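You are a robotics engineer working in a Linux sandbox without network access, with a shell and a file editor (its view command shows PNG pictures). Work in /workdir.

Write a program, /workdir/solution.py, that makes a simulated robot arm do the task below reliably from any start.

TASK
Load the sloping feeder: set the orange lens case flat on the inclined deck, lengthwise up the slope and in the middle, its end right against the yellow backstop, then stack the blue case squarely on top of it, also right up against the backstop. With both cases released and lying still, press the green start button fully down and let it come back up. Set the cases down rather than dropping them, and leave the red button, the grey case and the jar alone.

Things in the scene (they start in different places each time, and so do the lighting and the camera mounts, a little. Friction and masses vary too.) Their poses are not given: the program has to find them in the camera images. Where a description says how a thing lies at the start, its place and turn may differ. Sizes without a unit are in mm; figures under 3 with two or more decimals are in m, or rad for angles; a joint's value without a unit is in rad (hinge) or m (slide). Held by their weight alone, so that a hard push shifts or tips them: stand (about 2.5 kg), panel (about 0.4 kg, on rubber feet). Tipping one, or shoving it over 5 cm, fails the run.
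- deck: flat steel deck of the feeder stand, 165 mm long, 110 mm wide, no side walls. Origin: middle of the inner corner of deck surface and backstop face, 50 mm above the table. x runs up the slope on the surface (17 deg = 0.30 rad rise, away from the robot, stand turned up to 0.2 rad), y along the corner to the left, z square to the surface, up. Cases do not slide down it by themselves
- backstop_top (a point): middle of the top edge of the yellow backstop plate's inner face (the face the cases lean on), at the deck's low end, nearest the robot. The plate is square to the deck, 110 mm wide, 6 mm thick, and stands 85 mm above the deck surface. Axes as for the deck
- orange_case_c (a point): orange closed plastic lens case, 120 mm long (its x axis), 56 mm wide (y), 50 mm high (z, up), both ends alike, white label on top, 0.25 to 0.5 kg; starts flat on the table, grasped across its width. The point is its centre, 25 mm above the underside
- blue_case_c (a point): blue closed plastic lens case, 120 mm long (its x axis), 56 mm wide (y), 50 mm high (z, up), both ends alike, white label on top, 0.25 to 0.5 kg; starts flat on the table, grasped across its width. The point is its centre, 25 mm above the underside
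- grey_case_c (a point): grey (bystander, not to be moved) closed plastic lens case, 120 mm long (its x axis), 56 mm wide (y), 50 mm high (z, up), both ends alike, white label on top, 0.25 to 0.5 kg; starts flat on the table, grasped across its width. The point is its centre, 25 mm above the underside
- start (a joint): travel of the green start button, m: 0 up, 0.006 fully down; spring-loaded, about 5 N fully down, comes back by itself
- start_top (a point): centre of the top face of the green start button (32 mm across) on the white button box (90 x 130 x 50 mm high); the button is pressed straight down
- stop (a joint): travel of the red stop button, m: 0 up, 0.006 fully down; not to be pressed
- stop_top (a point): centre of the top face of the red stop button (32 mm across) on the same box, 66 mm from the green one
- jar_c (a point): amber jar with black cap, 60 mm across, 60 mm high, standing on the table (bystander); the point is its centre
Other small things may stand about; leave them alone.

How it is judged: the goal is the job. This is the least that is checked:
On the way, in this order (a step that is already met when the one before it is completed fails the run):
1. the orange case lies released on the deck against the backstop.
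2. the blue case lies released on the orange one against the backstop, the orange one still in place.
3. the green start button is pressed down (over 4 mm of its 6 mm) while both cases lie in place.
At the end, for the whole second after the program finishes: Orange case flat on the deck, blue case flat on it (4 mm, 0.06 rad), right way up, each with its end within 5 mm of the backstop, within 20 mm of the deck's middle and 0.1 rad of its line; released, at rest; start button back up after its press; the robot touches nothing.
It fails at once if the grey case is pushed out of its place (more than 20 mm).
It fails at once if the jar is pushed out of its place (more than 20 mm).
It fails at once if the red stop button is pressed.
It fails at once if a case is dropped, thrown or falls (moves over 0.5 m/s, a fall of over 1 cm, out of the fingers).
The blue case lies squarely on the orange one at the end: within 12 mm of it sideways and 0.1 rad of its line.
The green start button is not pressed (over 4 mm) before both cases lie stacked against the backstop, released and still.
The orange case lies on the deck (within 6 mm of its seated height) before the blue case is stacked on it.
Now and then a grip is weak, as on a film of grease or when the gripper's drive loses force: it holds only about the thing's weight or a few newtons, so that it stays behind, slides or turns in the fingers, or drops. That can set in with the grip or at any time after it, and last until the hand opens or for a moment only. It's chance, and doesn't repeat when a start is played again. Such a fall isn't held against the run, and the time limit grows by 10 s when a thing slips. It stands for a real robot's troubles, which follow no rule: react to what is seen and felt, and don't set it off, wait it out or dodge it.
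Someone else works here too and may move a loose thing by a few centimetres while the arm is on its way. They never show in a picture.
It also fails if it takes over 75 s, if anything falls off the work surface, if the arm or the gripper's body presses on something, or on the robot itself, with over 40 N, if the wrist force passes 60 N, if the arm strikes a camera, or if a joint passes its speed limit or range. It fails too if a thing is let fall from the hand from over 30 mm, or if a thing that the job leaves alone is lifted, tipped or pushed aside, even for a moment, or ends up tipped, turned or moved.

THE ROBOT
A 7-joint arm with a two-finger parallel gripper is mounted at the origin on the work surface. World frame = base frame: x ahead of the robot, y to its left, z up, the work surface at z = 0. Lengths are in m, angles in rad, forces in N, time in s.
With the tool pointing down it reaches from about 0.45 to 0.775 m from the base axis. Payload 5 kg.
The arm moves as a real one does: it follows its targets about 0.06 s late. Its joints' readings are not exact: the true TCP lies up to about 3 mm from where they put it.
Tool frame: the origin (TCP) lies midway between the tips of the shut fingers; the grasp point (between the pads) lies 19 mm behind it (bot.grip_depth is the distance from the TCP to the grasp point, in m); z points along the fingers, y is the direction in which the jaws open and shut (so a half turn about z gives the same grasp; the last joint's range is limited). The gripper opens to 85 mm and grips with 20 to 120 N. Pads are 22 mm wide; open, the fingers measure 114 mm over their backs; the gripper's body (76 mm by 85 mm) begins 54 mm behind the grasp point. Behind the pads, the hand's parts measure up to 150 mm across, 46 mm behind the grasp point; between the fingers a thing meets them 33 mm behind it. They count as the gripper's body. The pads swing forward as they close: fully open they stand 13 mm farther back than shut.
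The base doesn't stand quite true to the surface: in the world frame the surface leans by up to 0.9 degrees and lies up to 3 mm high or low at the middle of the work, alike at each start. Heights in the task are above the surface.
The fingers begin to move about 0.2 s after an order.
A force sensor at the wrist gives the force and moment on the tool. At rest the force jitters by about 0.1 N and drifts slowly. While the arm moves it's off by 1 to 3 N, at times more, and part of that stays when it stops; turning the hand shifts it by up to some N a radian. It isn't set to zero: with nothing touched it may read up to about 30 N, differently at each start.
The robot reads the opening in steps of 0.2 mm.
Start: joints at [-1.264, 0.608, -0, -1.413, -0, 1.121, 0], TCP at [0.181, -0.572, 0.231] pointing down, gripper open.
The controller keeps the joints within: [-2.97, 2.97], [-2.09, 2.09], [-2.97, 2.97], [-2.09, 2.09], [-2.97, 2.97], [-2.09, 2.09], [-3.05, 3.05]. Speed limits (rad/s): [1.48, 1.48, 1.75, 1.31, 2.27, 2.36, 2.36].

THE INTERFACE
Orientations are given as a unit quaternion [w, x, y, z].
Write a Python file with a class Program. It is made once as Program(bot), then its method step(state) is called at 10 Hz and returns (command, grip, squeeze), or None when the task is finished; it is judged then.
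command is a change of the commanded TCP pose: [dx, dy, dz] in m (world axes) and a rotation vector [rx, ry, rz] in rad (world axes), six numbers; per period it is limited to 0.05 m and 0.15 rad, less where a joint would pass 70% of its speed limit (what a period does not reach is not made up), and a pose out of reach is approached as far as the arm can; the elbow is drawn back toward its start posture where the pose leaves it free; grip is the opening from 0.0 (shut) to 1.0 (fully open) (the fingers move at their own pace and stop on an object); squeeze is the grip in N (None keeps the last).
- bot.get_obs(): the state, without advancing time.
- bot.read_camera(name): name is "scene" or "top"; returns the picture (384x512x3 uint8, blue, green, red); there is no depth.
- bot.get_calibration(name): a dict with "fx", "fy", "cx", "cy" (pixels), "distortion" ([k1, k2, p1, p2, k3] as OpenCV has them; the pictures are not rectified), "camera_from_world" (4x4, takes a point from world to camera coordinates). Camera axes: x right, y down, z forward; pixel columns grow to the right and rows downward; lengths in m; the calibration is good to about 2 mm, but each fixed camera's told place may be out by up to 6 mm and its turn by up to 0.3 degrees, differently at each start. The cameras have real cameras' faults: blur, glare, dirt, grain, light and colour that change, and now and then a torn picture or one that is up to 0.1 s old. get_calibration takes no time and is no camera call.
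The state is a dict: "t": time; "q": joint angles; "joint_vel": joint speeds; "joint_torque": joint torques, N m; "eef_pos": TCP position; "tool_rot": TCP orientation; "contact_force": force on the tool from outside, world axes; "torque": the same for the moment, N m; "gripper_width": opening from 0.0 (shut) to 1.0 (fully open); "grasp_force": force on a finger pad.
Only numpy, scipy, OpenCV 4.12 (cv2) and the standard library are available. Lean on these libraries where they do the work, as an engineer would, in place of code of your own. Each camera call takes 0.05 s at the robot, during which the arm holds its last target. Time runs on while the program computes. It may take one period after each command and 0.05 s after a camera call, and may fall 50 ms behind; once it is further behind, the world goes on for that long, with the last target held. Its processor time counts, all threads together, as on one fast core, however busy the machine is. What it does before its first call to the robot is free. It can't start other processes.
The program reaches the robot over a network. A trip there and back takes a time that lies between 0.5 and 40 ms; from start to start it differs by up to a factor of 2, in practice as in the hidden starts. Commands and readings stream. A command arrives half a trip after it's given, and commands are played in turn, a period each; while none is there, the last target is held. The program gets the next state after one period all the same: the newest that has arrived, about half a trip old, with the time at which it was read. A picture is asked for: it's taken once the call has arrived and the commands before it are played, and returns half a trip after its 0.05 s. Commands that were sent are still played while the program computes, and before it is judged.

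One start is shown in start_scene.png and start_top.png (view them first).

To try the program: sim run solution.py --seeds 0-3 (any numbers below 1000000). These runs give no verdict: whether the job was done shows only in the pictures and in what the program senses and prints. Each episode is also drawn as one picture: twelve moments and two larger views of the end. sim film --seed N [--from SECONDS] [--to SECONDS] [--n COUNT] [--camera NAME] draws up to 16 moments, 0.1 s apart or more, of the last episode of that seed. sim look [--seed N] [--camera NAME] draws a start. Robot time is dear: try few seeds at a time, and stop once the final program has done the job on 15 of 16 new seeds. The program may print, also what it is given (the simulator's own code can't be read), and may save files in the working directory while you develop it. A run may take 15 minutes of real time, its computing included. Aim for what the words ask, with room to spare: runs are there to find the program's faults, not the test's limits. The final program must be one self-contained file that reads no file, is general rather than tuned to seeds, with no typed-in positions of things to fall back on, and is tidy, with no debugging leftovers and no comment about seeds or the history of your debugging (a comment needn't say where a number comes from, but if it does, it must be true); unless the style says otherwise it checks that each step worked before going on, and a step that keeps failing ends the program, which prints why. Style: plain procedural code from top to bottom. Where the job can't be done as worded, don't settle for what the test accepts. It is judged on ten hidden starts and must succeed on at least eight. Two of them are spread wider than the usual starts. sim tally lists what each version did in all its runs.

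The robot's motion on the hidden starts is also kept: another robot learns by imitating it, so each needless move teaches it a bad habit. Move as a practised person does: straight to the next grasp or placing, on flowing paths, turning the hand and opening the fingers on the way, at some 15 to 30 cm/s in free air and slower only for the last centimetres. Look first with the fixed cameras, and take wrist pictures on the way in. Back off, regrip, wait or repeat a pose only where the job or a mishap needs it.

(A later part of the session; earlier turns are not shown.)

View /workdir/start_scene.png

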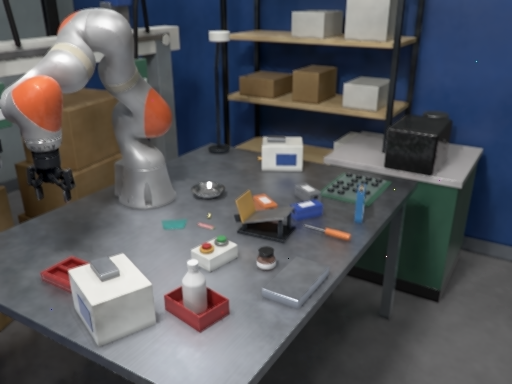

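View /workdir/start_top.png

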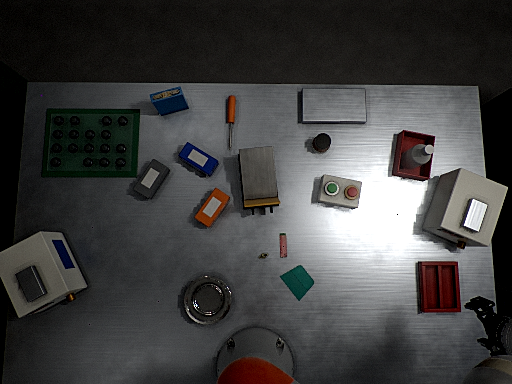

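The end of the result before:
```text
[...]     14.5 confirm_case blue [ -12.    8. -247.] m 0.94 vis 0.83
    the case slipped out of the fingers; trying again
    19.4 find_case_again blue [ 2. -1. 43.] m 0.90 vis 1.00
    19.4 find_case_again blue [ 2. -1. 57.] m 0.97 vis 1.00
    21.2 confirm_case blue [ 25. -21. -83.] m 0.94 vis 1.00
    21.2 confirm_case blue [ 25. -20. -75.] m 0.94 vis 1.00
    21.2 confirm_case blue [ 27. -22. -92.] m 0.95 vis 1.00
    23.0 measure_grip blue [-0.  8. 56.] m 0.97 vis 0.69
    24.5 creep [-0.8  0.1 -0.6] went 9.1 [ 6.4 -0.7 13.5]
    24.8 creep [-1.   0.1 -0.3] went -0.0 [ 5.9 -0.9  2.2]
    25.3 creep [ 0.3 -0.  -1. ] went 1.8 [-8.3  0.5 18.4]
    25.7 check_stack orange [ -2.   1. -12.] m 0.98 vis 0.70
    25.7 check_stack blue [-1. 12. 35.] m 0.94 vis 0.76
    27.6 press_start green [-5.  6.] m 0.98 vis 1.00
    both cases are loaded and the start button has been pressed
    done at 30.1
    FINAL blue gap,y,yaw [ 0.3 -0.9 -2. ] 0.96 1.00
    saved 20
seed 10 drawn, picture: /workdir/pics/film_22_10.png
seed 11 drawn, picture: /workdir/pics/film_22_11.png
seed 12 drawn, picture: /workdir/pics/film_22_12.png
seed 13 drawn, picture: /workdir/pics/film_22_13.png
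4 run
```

```bash
cd /workdir; python3 show.py 18 all; cp v0.png v1.png; python3 show.py 21; python3 -c "
import cv2,numpy as np,pickle
a=cv2.imread('v0.png')[315:945];D=pickle.load(open('data/run018.pkl','rb'))
b=np.hstack([cv2.resize(i[130:290,200:360],(315,315)) for k in (0,2) for i in D['pics'][k][1]])
cv2.imwrite('v0.png',np.vstack([a,b]))"; python3 tr.py 20 24.1 25.4; sim tally | tail -2
```

View /workdir/v1.png

View /workdir/v0.png

```text
24.19 [605.2 -53.2 134.7] next [603.9 -53.1 133.6] F [ 0.  -0.2 -3.6] M [  8.   61.1 -43. ] w 55.4/0 g 31.0
24.29 [604.3 -53.1 134. ] next [603.  -53.  132.9] F [-0.1  0.5 -3.3] M [  8.   55.  -43.7] w 55.4/0 g 31.0
24.39 [604.2 -53.1 133.8] next [604.3 -53.1 134. ] F [ 7.  -0.6  8.5] M [-22.8 -95.6 -41.9] w 55.4/0 g 32.2
24.49 [604.2 -53.1 133.8] next [603.7 -53.1 135.9] F [ 3.4 -0.8  3. ] M [-10.5  -5.3 -43.5] w 55.4/0 g 31.6
24.59 [604.  -53.1 134.6] next [602.6 -53.  135.5] F [ 1.5 -0.4 -3.9] M [  5.6  37.4 -42.5] w 55.4/0 g 31.0
24.69 [603.5 -53.1 135.8] next [603.7 -53.1 135.9] F [ 6.5 -0.8 -2.7] M [ -0.6 -56.1 -39.6] w 55.4/0 g 31.0
24.79 [603.1 -53.  135.7] next [603.9 -53.1 135.3] F [ 0.2 -0.1 -3.6] M [  9.2  60.9 -43.9] w 55.4/0 g 31.1
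24.89 [603.7 -53.1 135.5] next [604.1 -53.1 134.7] F [ 0.4 -0.3 -3.3] M [  8.3  61.2 -43.3] w 55.4/0 g 31.1
24.99 [603.8 -53.1 134.9] next [604.2 -53.1 134.2] F [-0.   0.3 -3.4] M [  9.5  62.1 -44.7] w 55.4/0 g 31.1
25.09 [604.  -53.1 134.4] next [604.4 -53.1 133.6] F [ 0.3  0.  -3.5] M [  8.9  62.8 -44.6] w 55.4/0 g 31.1
25.19 [604.1 -53.1 133.9] next [604.2 -53.1 134.1] F [-7.7  0.6 13.5] M [-22.9 133.4 -55.1] w 55.4/0 g 33.2
25.29 [604.3 -53.1 134. ] next [604.2 -53.1 134.1] F [-0.2 -0.3  2.3] M [ -8.6  66.9 -43.3] w 55.4/85 g 31.7
25.39 [604.1 -53.1 134. ] next [604.2 -53.1 134.1] F [ 0.3 -0.3 -3.2] M [  7.8  64.9 -43.5] w 55.4/85 g 31.0
version 9, drop.py: 4 runs, on seeds 10-13; peak wrist force 29 N, highest fall 110 mm, largest shift of a thing to be left alone 0 mm
The program as it stands hasn't run.
```

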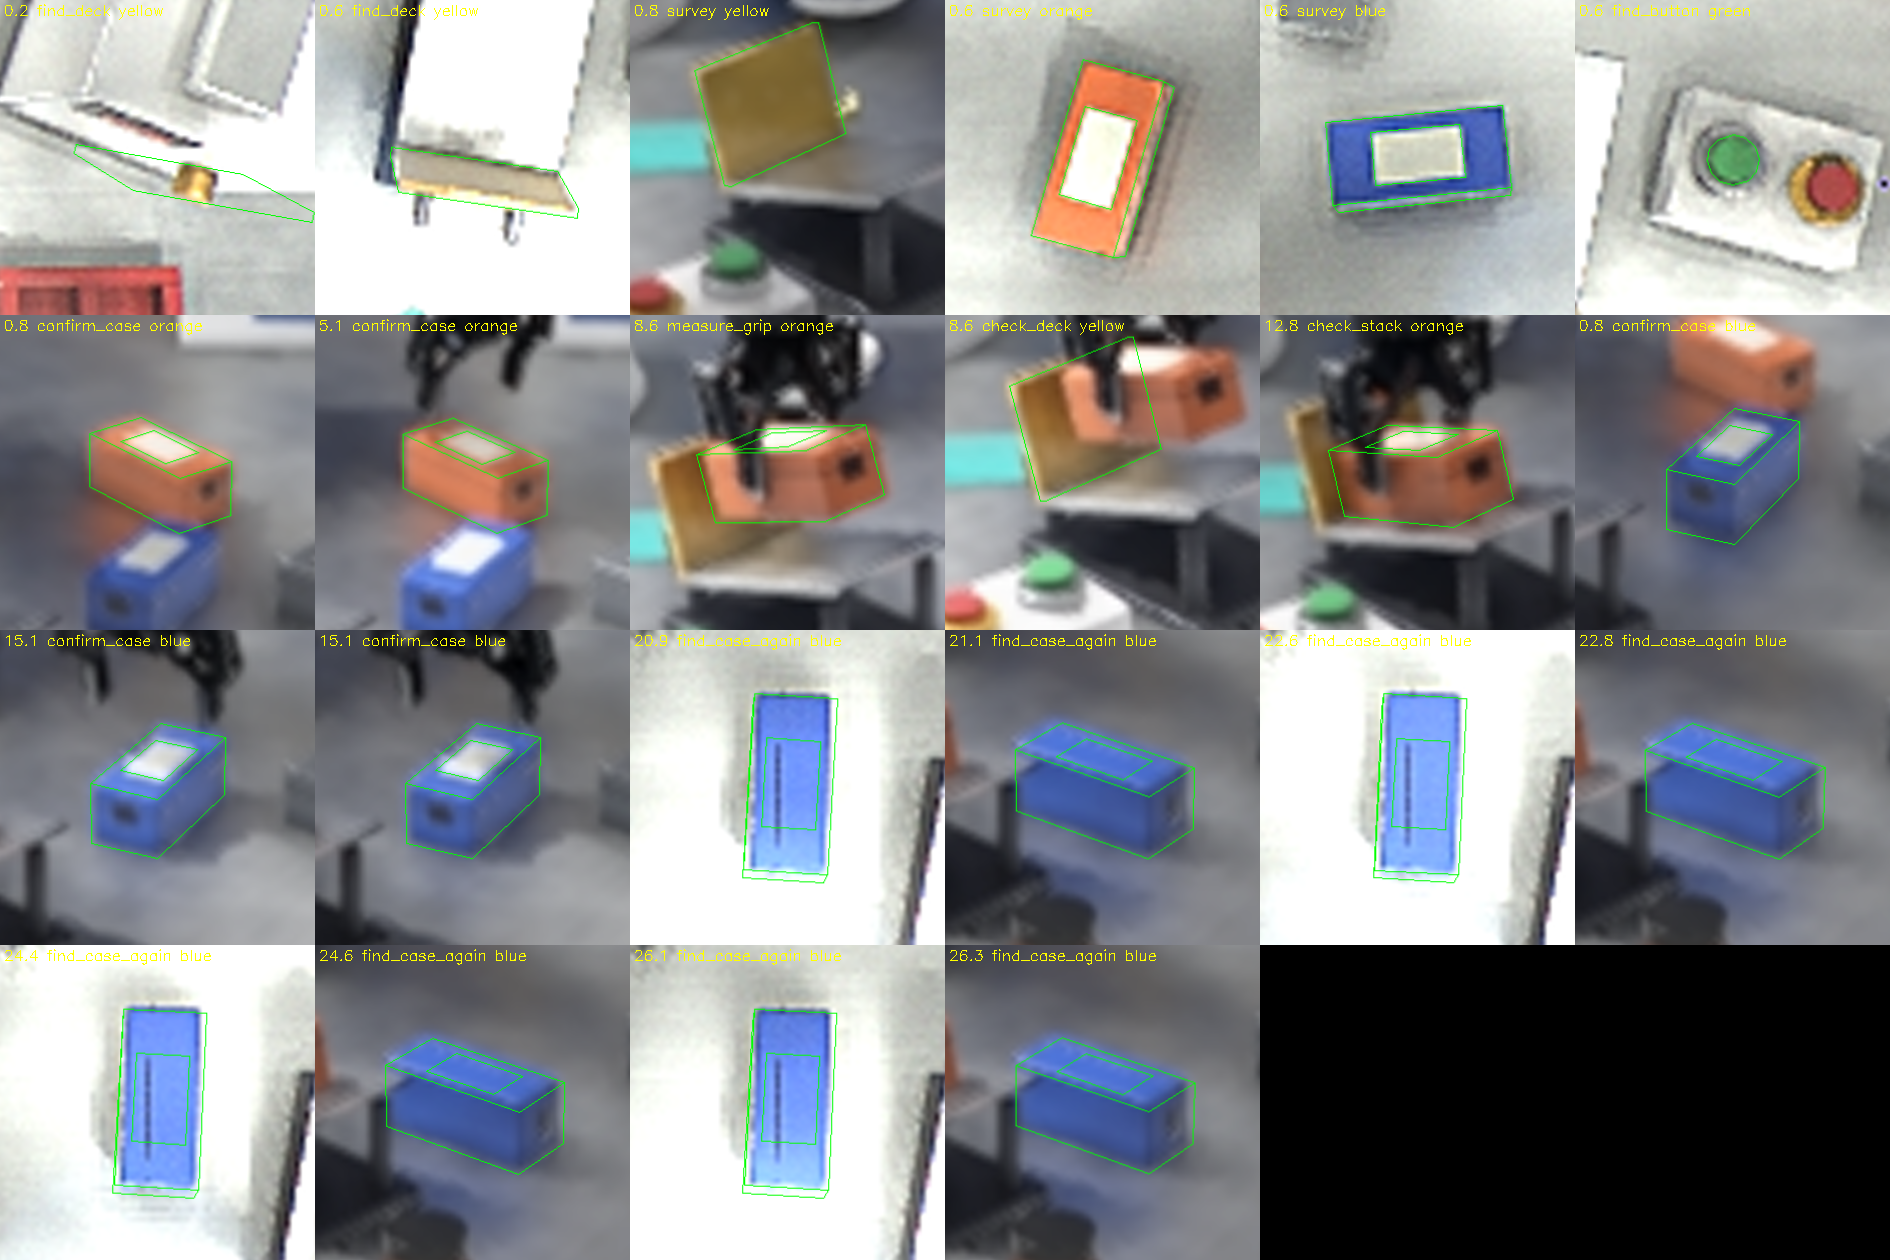

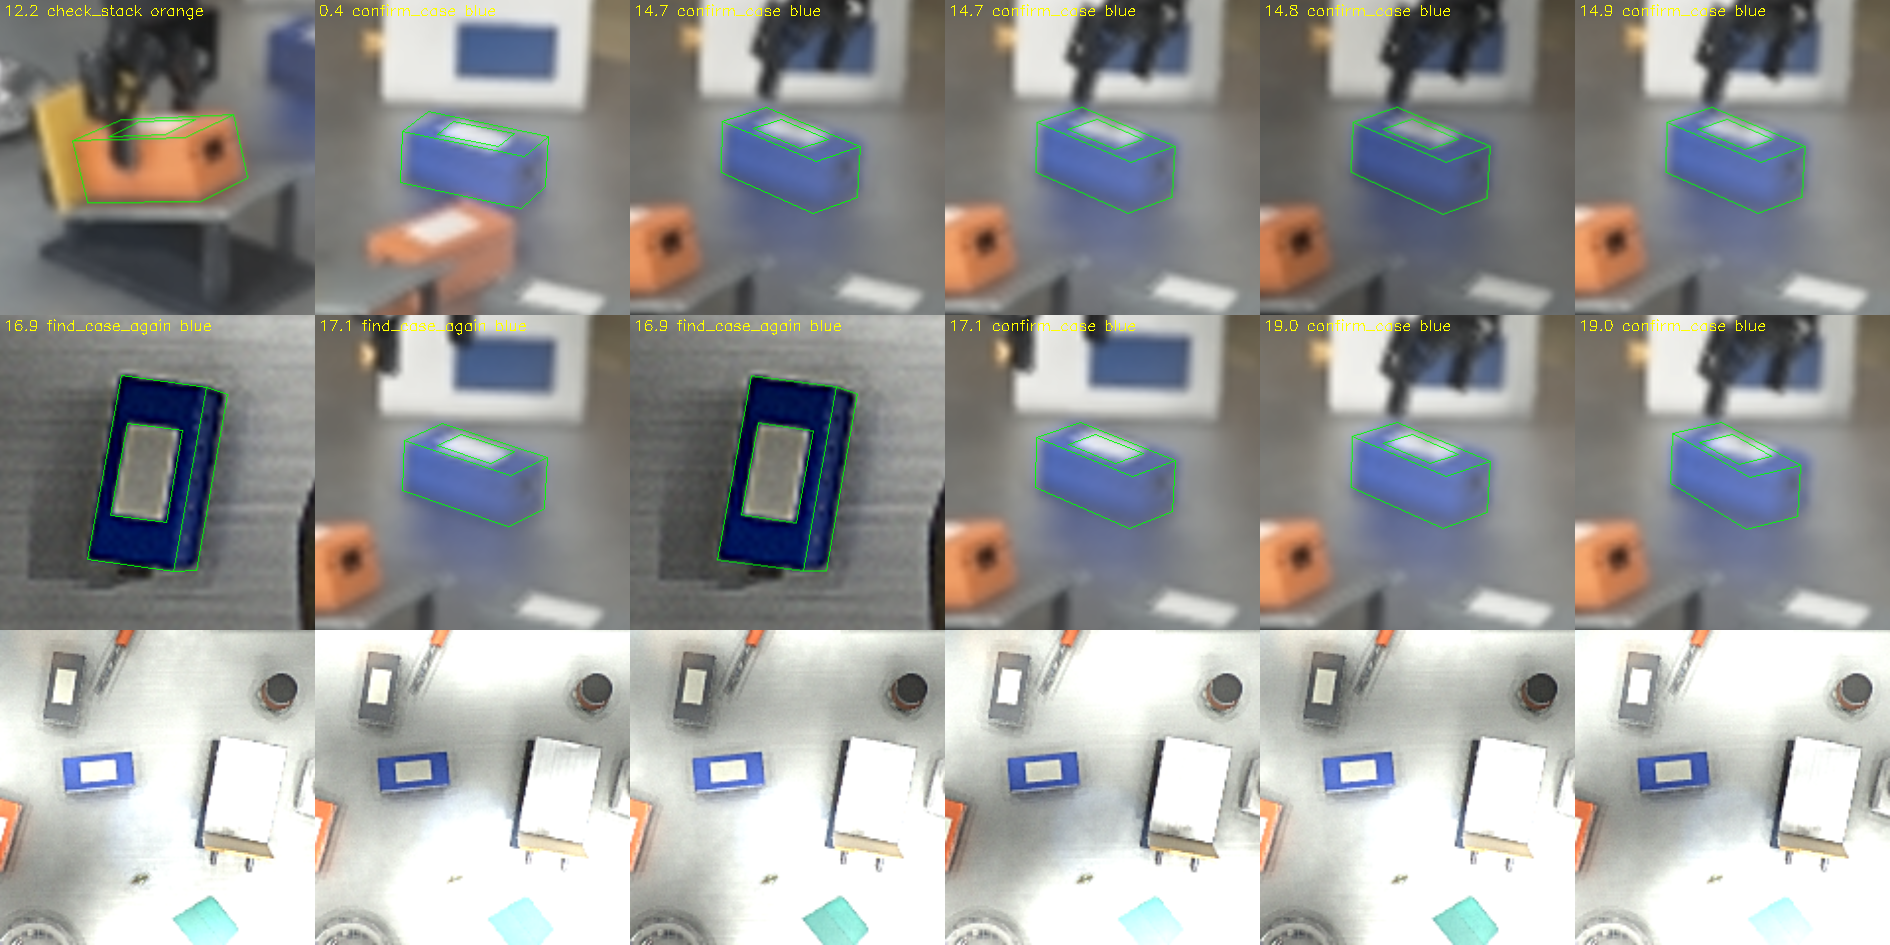

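```bash
cd /workdir; cat > t10.py <<'E'
import sys,importlib
import numpy as np; np.set_printoptions(precision=0,suppress=True,linewidth=220)
items=[]
for n in (6,7,8,12,13,14,15,16,17,18,19,20,21):
    sys.argv=['',n]; import show; importlib.reload(show); from show import *
    w=D['world']; refi=max(i for i in range(4) if D['pics'][i][0]=='scene' and D['pics'][i][3]['t']<1)
    for col in STACK:
        i=next(idx[0] for who,idx,c,T,r in D['fits'] if who=='confirm_case' and c==col and idx[0]>refi)
        w2=dict(w)
        if col=='blue': w2['orange']=seat_pose(w,0)
        ref,now=view(refi)[0],view(i)[0]; ref.arm=now.arm=ref.arm+now.arm
        items.append((n,col,ref,now,w[col],obstacles(w,(col,))+obstacles(w2,(col,))))
src=open('solution.py').read()
R=[]
for pw in (0,.5,1):
    ns={}; exec(src.replace('return view.chroma * np.exp(-np.sq','return view.chroma * np.exp(view.grey*%f) * np.exp(-np.sq'%pw),ns)
    r=[]
    for n,c,ref,now,T,b in items:
        a=ns['fit']([ref],c,CASE_SHAPE,slid(T),(0,0,0),b); z=ns['fit']([now],c,CASE_SHAPE,slid(T),a[0],b); r.append('%s %s %.2f'%(a[0]*1e3,(z[0]-a[0])*1e3,z[2]))
    R.append(r)
for it,*r in zip(items,*R): print(it[0],it[1][0],*['%-45s'%x for x in r])
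E
python3 t10.py; python3 - <<'E'
import pickle,glob
for n in range(12,22):
    D=pickle.load(open('data/run%03d.pkl'%n,'rb')); o=[];last=None
    for st,T,op,h in D['log']:
        if h is None: last=None; continue
        g=st['grasp_force']
        if last is None: o.append('| %.1f: %.0f'%(st['t'],g))
        elif abs(g-last)>1.2: o.append('%.1f>%.0f'%(st['t'],g))
        last=g
    print(n,*o)
E
```

```text
6 o [ 5.  2. 45.] [ 0. -0. -0.] 0.88              [ 3.  2. 32.] [ 0. -0.  1.] 0.88              [ 4.  2. 33.] [ 1. -0.  2.] 0.87             
6 b [ 5.  4. 83.] [1. 1. 8.] 0.98                 [ 6.  5. 70.] [1. 1. 5.] 0.98                 [ 6.  6. 58.] [1. 0. 2.] 0.98                
7 o [  2.   4. -62.] [ 17. -10. -42.] 0.96        [  4.   1. -60.] [ 18. -12. -18.] 0.95        [  6.  -1. -70.] [ 19. -13.   7.] 0.95       
7 b [  9.   1. -49.] [-0.  0.  1.] 1.00           [  8.   1. -37.] [-0.  0.  1.] 0.99           [  8.   2. -25.] [ 1. -0. -2.] 0.99          
8 o [ 12.  -4. -54.] [-14.   2. -11.] 0.92        [ 11.  -4. -58.] [-15.   3.   4.] 0.92        [ 11.  -5. -69.] [-16.   4.  19.] 0.92       
8 b [-10.   4. -85.] [ -0.   0. -61.] 0.84        [ -9.   4. -25.] [ -0.   0. -22.] 0.85        [-9.  4. 45.] [ 0. -0. -9.] 0.83             
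12 o [  1.  -6. -91.] [  0.  -2. -31.] 0.98        [   2.   -3. -102.] [  1.  -1. -19.] 0.98     [   3.   -1. -109.] [  1.   0. -57.] 0.98    
12 b [ -1.  -4. -63.] [ -0.   1. -56.] 0.97        [ -1.  -2. -54.] [  0.   2. -54.] 0.97        [ -0.  -1. -41.] [  0.   2. -76.] 0.97       
13 o [ 1.  2. 43.] [-1. -0.  2.] 0.95              [ 1.  3. 35.] [-1. -0.  3.] 0.96              [ 2.  4. 40.] [-1. -0. -2.] 0.96             
13 b [-2. -2. 32.] [-0. -1. 13.] 0.97              [-3. -1. 25.] [ 0. -1. 23.] 0.97              [-3. -1. 22.] [-0. -1. 14.] 0.97             
14 o [  0.   4. -67.] [ 1. -0. 30.] 0.98           [  3.   3. -51.] [-0.  0. 13.] 0.98           [  5.   3. -48.] [-0.  0.  7.] 0.98          
14 b [ 2. 10. 75.] [-5. -0. 37.] 1.00              [ 4. 10. 63.] [-3. -0. 20.] 1.00              [ 5. 10. 56.] [-3. -0.  8.] 1.00             
15 o [  6.   7. 123.] [ 2. -0. 11.] 0.81           [  5.   6. 109.] [ 2. -0. 10.] 0.79           [ 5.  6. 98.] [ 1. -0.  8.] 0.79             
15 b [-6. 10. 96.] [0. 1. 0.] 0.93                 [-6. 10. 94.] [0. 1. 2.] 0.93                 [-6.  8. 64.] [ 1.  1. 15.] 0.93             
16 o [  11.   -5. -102.] [ 12.  18. -11.] 0.62     [ 11.  -5. -98.] [ 13.  18. -14.] 0.61        [ 11.  -5. -87.] [ 13.  17. -16.] 0.61       
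16 b [ 15.   8. 103.] [2. 1. 2.] 1.00              [13.  7. 80.] [2. 0. 2.] 1.00                 [11.  6. 56.] [1. 0. 2.] 1.00                
17 o [-2.  2. 27.] [ 11. -13. -21.] 1.00           [-1.  2. 25.] [ 11. -13. -18.] 1.00           [-1.  2. 24.] [ 10. -13. -16.] 1.00          
17 b [ -3.  -8. 147.] [-0.  0. -1.] 0.90           [ -3.  -6. 152.] [-0.  0. -3.] 0.92           [ -3.  -5. 169.] [-1.  0. -5.] 0.92          
18 o [  1.   5. -58.] [ 1. -1. 34.] 0.86           [  2.   4. -59.] [1. 0. 9.] 0.87              [  2.   4. -59.] [ 2.  0. -9.] 0.87          
18 b [-10.  -0.  35.] [  7.   4. -12.] 0.99        [-9.  0. 33.] [  5.   4. -15.] 0.99           [-8.  0. 33.] [  4.   4. -17.] 0.99          
19 o [  9.  -2. -22.] [  4.  -3. -52.] 0.72        [  7.  -1. -50.] [  1.   0. -21.] 0.71        [  7.  -1. -49.] [  1.   0. -22.] 0.71       
19 b [  -0.    3. -170.] [ -1.  -2. -16.] 0.89     [  -0.    5. -129.] [ -1.  -2. -40.] 0.90     [ -1.   5. -91.] [ -1.  -0. -51.] 0.90       
20 o [  5.   0. -45.] [   1.   21. -159.] 0.87     [  5.   0. -28.] [  -1.   18. -213.] 0.86     [  6.   0. -25.] [  -2.   14. -222.] 0.86    
20 b [-10.   5. -65.] [ -0.   0. -12.] 0.89        [ -8.   3. -19.] [ -1.   1. -14.] 0.88        [-7.  2. 13.] [-1.  0. -7.] 0.87             
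21 o [ -3.   4. -97.] [1. 0. 4.] 0.56              [ -3.   4. -81.] [0. 0. 2.] 0.57              [ -3.   3. -77.] [1. 1. 5.] 0.56             
21 b [-2. -4. -7.] [  1.  -1. -26.] 0.90           [ -2.  -4. -29.] [  1.  -1. -29.] 0.90        [  -5.   -2. -115.] [  0.  -1. -33.] 0.88    
12 | 6.3: 29 11.4>31 | 15.0: 29 19.4>31
13 | 4.9: 27 10.6>30 | 15.4: 28 21.1>30
14 | 4.9: 27 7.5>31 | 14.2: 29 20.0>31
15 | 5.3: 28 5.7>0 | 7.9: 28 12.9>29 | 16.7: 26 16.8>28 21.6>30
16 | 6.5: 27 10.6>30 | 14.5: 28 19.1>30
17 | 10.0: 29 14.6>30 | 18.4: 27 23.1>29
18 | 6.0: 27 12.4>30 | 17.3: 26 17.4>27
19 | 5.5: 27 10.0>29 | 15.2: 28 | 26.8: 28 30.9>30
20 | 6.9: 28 7.3>32 12.2>33 | 15.4: 29 | 22.1: 26 22.3>31 25.2>33
21 | 5.7: 28 6.9>41 11.8>42 | 19.9: 27 | 27.8: 27 32.1>30
```

```bash
cd /workdir; cat > e7.py <<'E'
exec(open('ed.py').read())
rep("def find_deck(top):","def find_deck(top, scene):")
rep("find_deck(top),","find_deck(top, scene),")
rep('''    plan = plan_view(top, np.minimum(colour_map(top, "yellow"), 0.4), 2 * DECK_HEIGHT)
''','''    plan, from_side = (plan_view(view, np.sqrt(colour_map(view, "yellow")), 0.095) for view in (top, scene))
''')
rep("x, y, yaw = best_cell(scores, yaws)\n\n    def place","x, y, yaw = best_cell(scores + 0.5 * cv2.blur(from_side, (21, 21)), yaws)\n\n    def place")
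rep("if match < 0.55:\n        raise Mishap(\"the feeder","if match < 0.4:\n        raise Mishap(\"the feeder")
rep('''    view.grey = np.log(value + 0.06)
''','''    view.grey = np.log(value + 0.06)
    view.weight = value ** (0.7 if name == "scene" else 0.0)  # from the side, dim reflections should count less
''')
rep("normalised(colour_map(view, colour)[v, u])","normalised((colour_map(view, colour) * view.weight)[v, u])")
rep("    robot.reference = scene\n    return world","    remember(robot, scene, world)\n    return world")
rep("def survey(",'''def remember(robot, scene, world):
    """Keep a scene picture that shows the things where world has them, to compare later pictures with."""
    robot.reference, robot.reference_world = scene, dict(world)


def survey(''')
rep('''    top, robot.reference = look(robot, "top", 3), look(robot, "scene", 3)
    return top, robot.reference''','''    return look(robot, "top", 3), look(robot, "scene", 3)''')
rep('''    yield from follow(robot, route(robot.target, aside, hand_points(FULL_OPENING), obstacles(world), 0.09, 0.0))
''','''    if np.linalg.norm(aside[:3, 3] - robot.target[:3, 3]) > 0.01:
        yield from follow(robot, route(robot.target, aside, hand_points(FULL_OPENING), obstacles(world), 0.09, 0.0))
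''')
rep('''        world[colour] = find_case_again(top, scene, world, colour)
''','''        world[colour] = find_case_again(top, scene, world, colour)
        remember(robot, scene, world)
''')
rep('''        world[colour], robot.reference = slid(world[colour])(shift), look(robot, "scene")
''','''        world[colour] = slid(world[colour])(shift)
        remember(robot, look(robot, "scene"), world)
''')
rep('''    check_deck(scene, world)
    return next(''','''    check_deck(scene, world)
    remember(robot, scene, world)
    return next(''')
rep("reference=None)  # the scene picture taken when the top camera last saw the cases","reference=None, reference_world=None)")
rep('''    place, boxes = slid(world[colour]), obstacles(world, (colour,))
    before,''','''    place = slid(world[colour])
    boxes = obstacles(world, (colour,)) + obstacles(robot.reference_world, (colour, "deck", "grey"))
    before,''')
rep("np.hypot(*shift) < 0.008 and match > match_before - 0.25:\n            return np.zeros(2), in_sight > 0.4","np.hypot(*shift) < 0.009 and match > match_before - 0.25:\n            return np.zeros(2), in_sight > 0.4 and np.hypot(*shift) < 0.007")
rep('''            if match > 0.72:
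                found.append((match, slid(T)(fit([top], colour, CASE_SHAPE, slid(T), p, boxes)[0])))
''','''            p, match_from_above, _ = fit([top], colour, CASE_SHAPE, slid(T), p, boxes)
            if match > 0.7 and match_from_above > 0.8:
                found.append((match, slid(T)(p)))
''')
rep("along -= np.clip(along / 2, -0.005, 0.005)  # a small reading is half noise","along -= np.clip(along, -0.010, 0.006)  # a small reading says less than the plan of the grasp does")
rep("(0.010, 0.008) if as_planned else (0.014, 0.013)","(0.013, 0.008) if as_planned else (0.016, 0.013)")
rep("-0.92 * upslope - 0.39 * normal, 0.0108, 0.012","-0.94 * upslope - 0.34 * normal, 0.013, 0.013")
s=s.replace("-upslope, 0.02, 0.012","-upslope, 0.022, 0.013")
rep('''    for _ in range(2):
        p, match, in_sight = track(look(robot, "scene"), "green"''','''    for _ in range(3):
        p, match, in_sight = track(look(robot, "scene"), "green"''')
save()
E
python3 e7.py; (for s in $(seq 100 159); do for c in top scene; do p=$(sim look --seed $s --camera $c | sed 's/picture: //'); mv $p looks/${c}_$s.png; done; done); cat > t11.py <<'E'
exec(open('off.py').read().split('W={}')[0])
S.find_base=lambda t: np.zeros(3)
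f0=S.fit; log=[]
def f(*a,**k):
    r=f0(*a,**k); log.append((a[1],round(r[1],2))); return r
S.fit=f; M=[];tiles=[]
for i in range(160):
    r=Program(B(i)).robot; r.state=d['st']; log.clear()
    try: w=survey(r)
    except Mishap as e: print(i,'MISHAP',e,log); continue
    if min(m for c,m in log)<.82: print(i,log)
    if i>=100:
        top=look(r,'top'); im=cv2.imread('looks/top_%d.png'%i); big=cv2.resize(im,None,fx=1,fy=1)
        for k,P in (('deck',corners([0,-.055,0],[.165,.055,0])),('grey',CASE_SHAPE[1]),('orange',CASE_SHAPE[1]),('blue',CASE_SHAPE[1]),('button',BUTTON_SHAPE[0]*1.6)):
            cv2.polylines(big,[cv2.convexHull((project(top,transform(w[k],P))*16).astype('i4'))],True,(255,0,255),1,cv2.LINE_AA,4)
        tiles.append(big[110:280,95:415])
cv2.imwrite('v0.png',np.vstack([np.hstack(tiles[i:i+6]) for i in range(0,len(tiles)//6*6,6)]))
D=pickle.load(open('data/run018.pkl','rb'))
for im in D['pics'][0][1]:
    b=B(0);b.read_camera=lambda n: im if n=='top' else D['pics'][1][1][0]; b.get_calibration=lambda n:D['pics'][n=='scene'][2]
    r=Program(b).robot;log.clear(); T=find_deck(look(r,'top'),look(r,'scene')); print(T[:3,3],heading(T),log)
E
python3 t11.py
```

View /workdir/v0.png

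```text
6 [('yellow', np.float64(0.75)), ('yellow', np.float64(0.97)), ('orange', np.float64(0.97)), ('blue', np.float64(0.97)), ('green', np.float64(0.98))]
51 [('yellow', np.float64(0.92)), ('yellow', np.float64(0.74)), ('orange', np.float64(0.93)), ('blue', np.float64(0.96)), ('green', np.float64(0.97))]
94 [('yellow', np.float64(0.72)), ('yellow', np.float64(0.95)), ('orange', np.float64(0.94)), ('blue', np.float64(0.97)), ('green', np.float64(0.98))]
98 [('yellow', np.float64(0.87)), ('yellow', np.float64(0.96)), ('orange', np.float64(0.98)), ('blue', np.float64(0.97)), ('green', np.float64(0.74)), ('green', np.float64(0.98))]
[ 0.408 -0.186  0.05 ] -0.17758711109664937 [('yellow', np.float64(0.85))]
[ 0.408 -0.187  0.05 ] -0.16249164364804725 [('yellow', np.float64(0.79))]
[ 0.409 -0.186  0.05 ] -0.1767702595186538 [('yellow', np.float64(0.8))]
```

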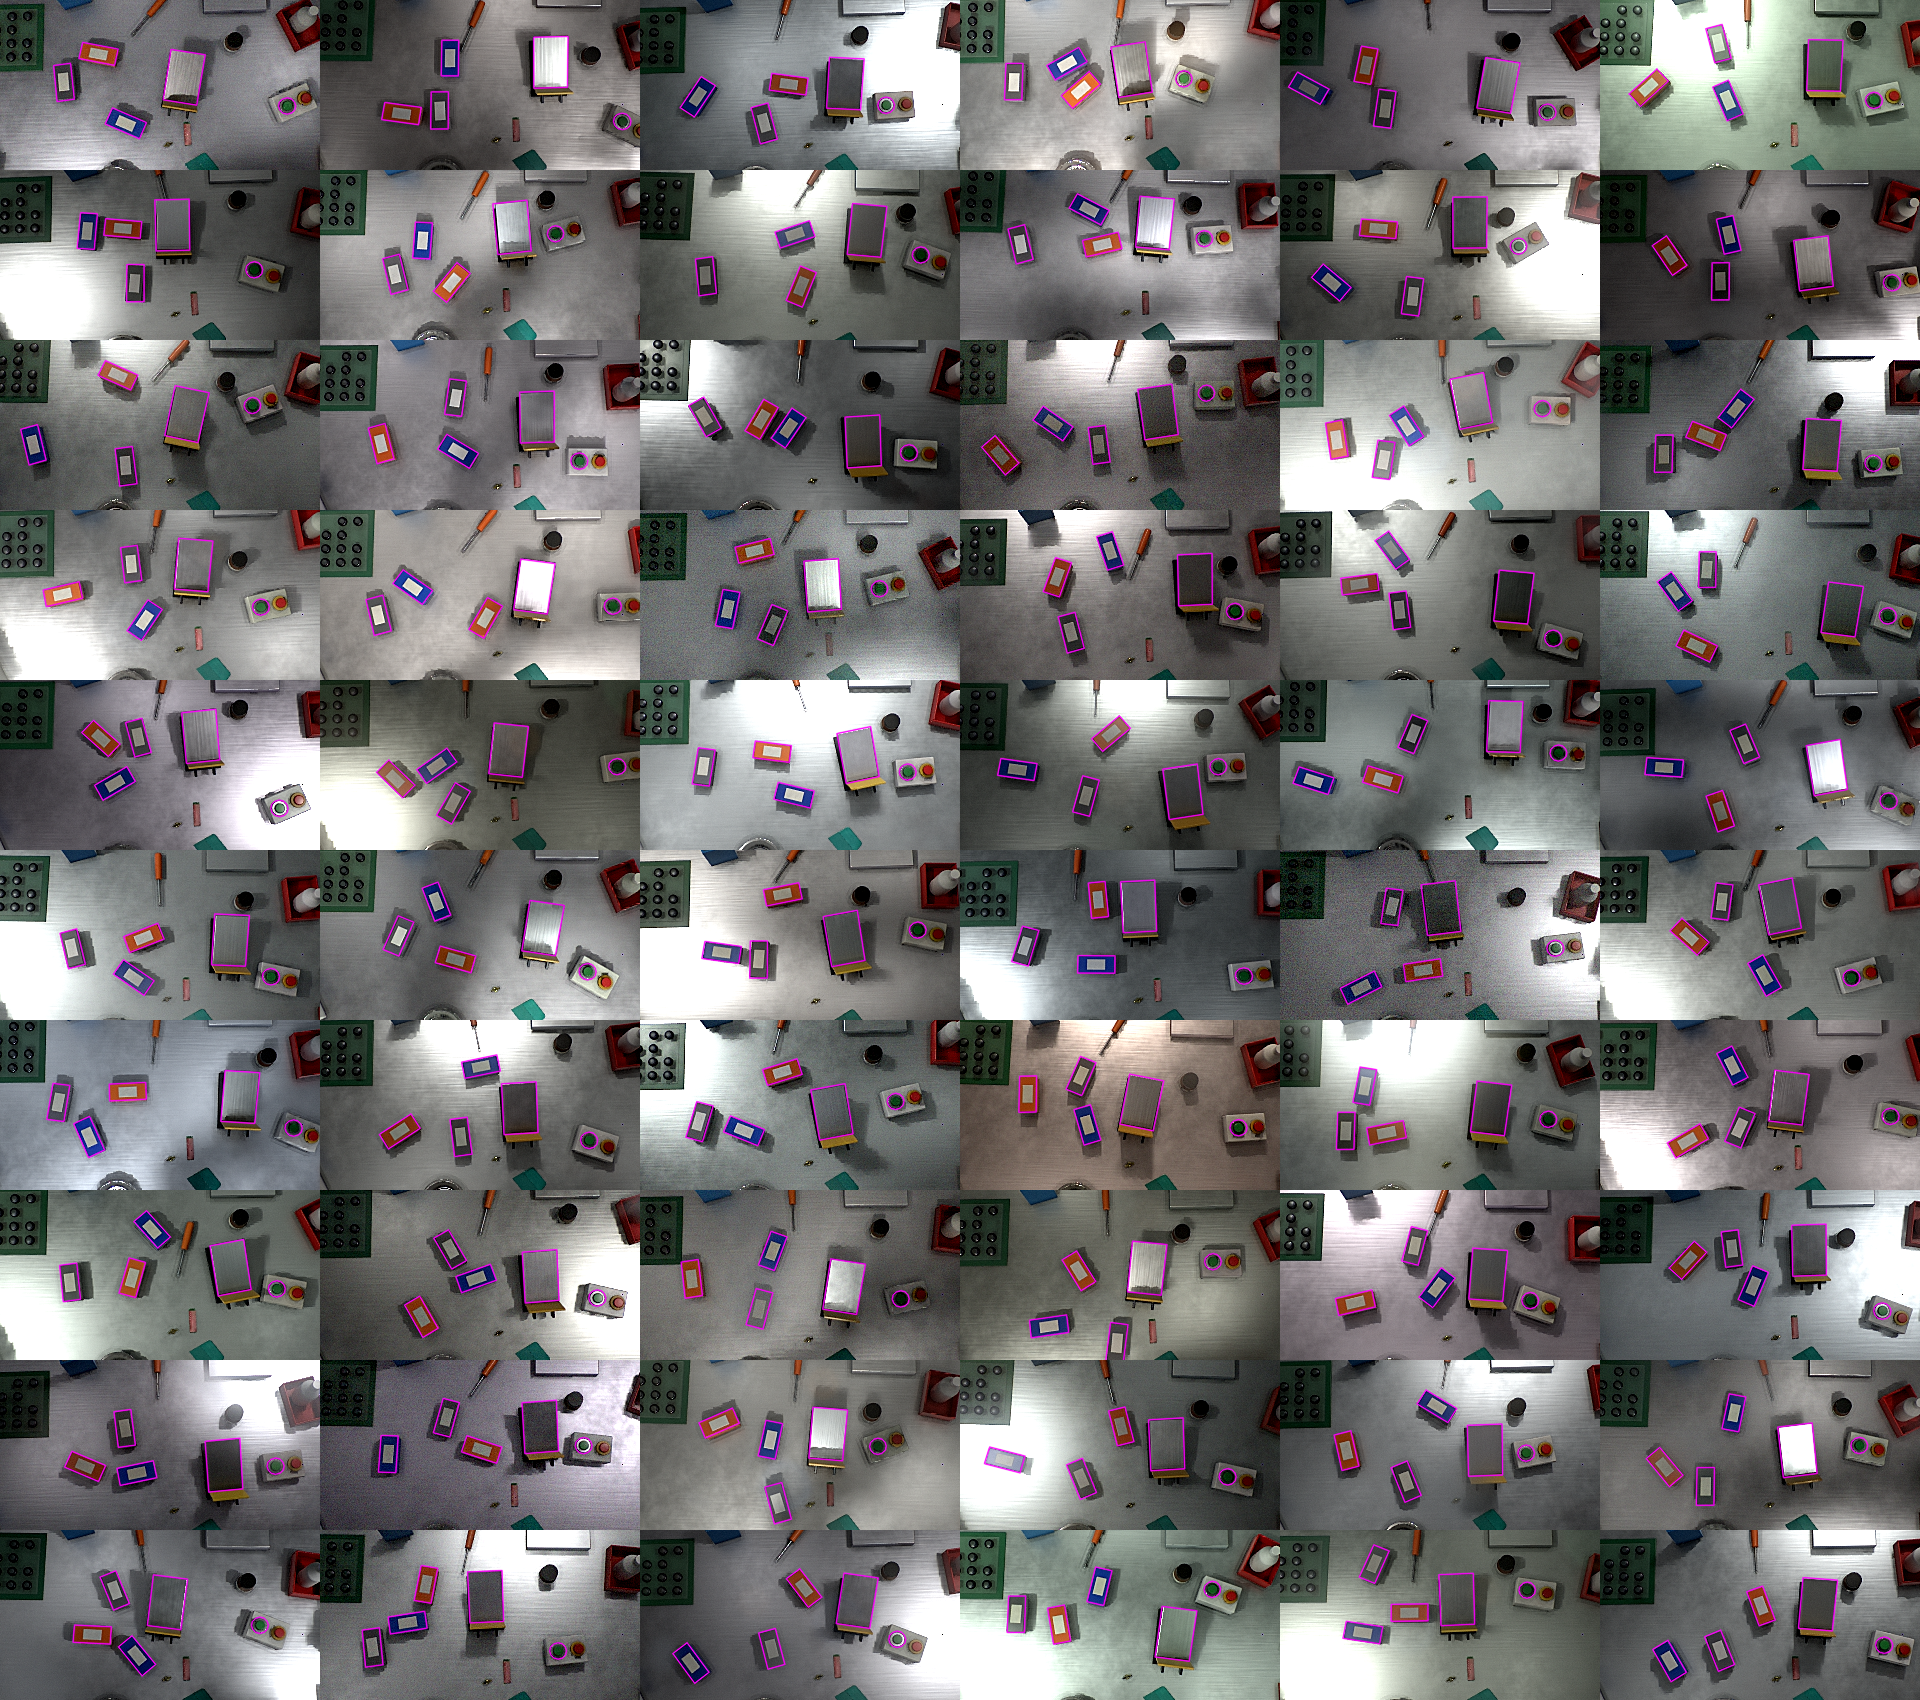

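```bash
cd /workdir; cat > t12.py <<'E'
exec(open('off.py').read().split('W={}')[0])
S.find_base=lambda t: np.zeros(3)
for i in range(160):
    r=Program(B(i)).robot; r.state=d['st']; r.target=tool_pose(r.state); w=survey(r); o=[]
    for lv,c in enumerate(STACK):
        try: g,op,held=choose_grasp(r,w,c,lv)
        except Failure as e: o.append(str(e)); continue
        room=clearance(g,hand_points(op),obstacles(w,(c,))); inside=(op-.056)/2-abs((np.linalg.inv(w[c])@g)[1,3])
        end=seat_pose(w,lv)@pose((.025,0,.032))@np.linalg.inv(held)
        pts=np.vstack([hand_points(.056),transform(held,edge_points(-CASE/2,CASE/2))])
        pb=route(g,end,pts,obstacles(w,(c,)),.08,.01,.023); q=np.abs(joint_angles(pb))
        if min(room,inside)<.012 or q[:,2].max()>2.02 or q[:,2].min()<.55 or pb[:,2,3].max()>.21: o.append('%s op %.0f room %.0f in %.0f along %.0f q4 %.2f %.2f h %.0f'%(c,op*1e3,room*1e3,inside*1e3,np.linalg.inv(held)[0,3]*1e3,q[:,2].min(),q[:,2].max(),pb[:,2,3].max()*1e3))
        w[c]=seat_pose(w,lv)
    rm=clearance(w['button']@pose(yaw=heading(w['deck']),roll=np.pi),hand_points(0),obstacles(w))
    if rm<.02: o.append('button room %.0f'%(rm*1e3))
    if o: print(i,o)
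E
python3 t12.py
```

```text
25 ['orange op 77 room 10 in 10 along 6 q4 1.01 1.65 h 140']
40 ['blue op 85 room 57 in 15 along 0 q4 1.85 2.04 h 182']
49 ['button room 20']
69 ['button room 19']
76 ['orange op 77 room 13 in 10 along -2 q4 1.81 1.87 h 168', 'blue op 77 room 5 in 5 along -2 q4 1.31 1.90 h 174']
78 ['button room 11']
79 ['orange op 85 room 10 in 10 along 18 q4 1.30 1.67 h 133']
93 ['orange op 77 room 11 in 10 along 0 q4 1.63 1.73 h 168']
99 ['button room 18']
103 ['orange op 85 room 10 in 10 along 0 q4 1.67 1.82 h 138']
113 ['button room 19']
114 ['orange op 77 room 6 in 6 along -2 q4 1.44 1.91 h 128']
121 ['button room 2']
122 ['button room 15']
130 ['button room 13']
133 ['orange op 77 room 7 in 5 along 0 q4 1.20 1.68 h 139']
142 ['button room 13']
149 ['button room 18']
154 ['blue op 77 room 10 in 10 along -8 q4 1.90 2.07 h 183']
```

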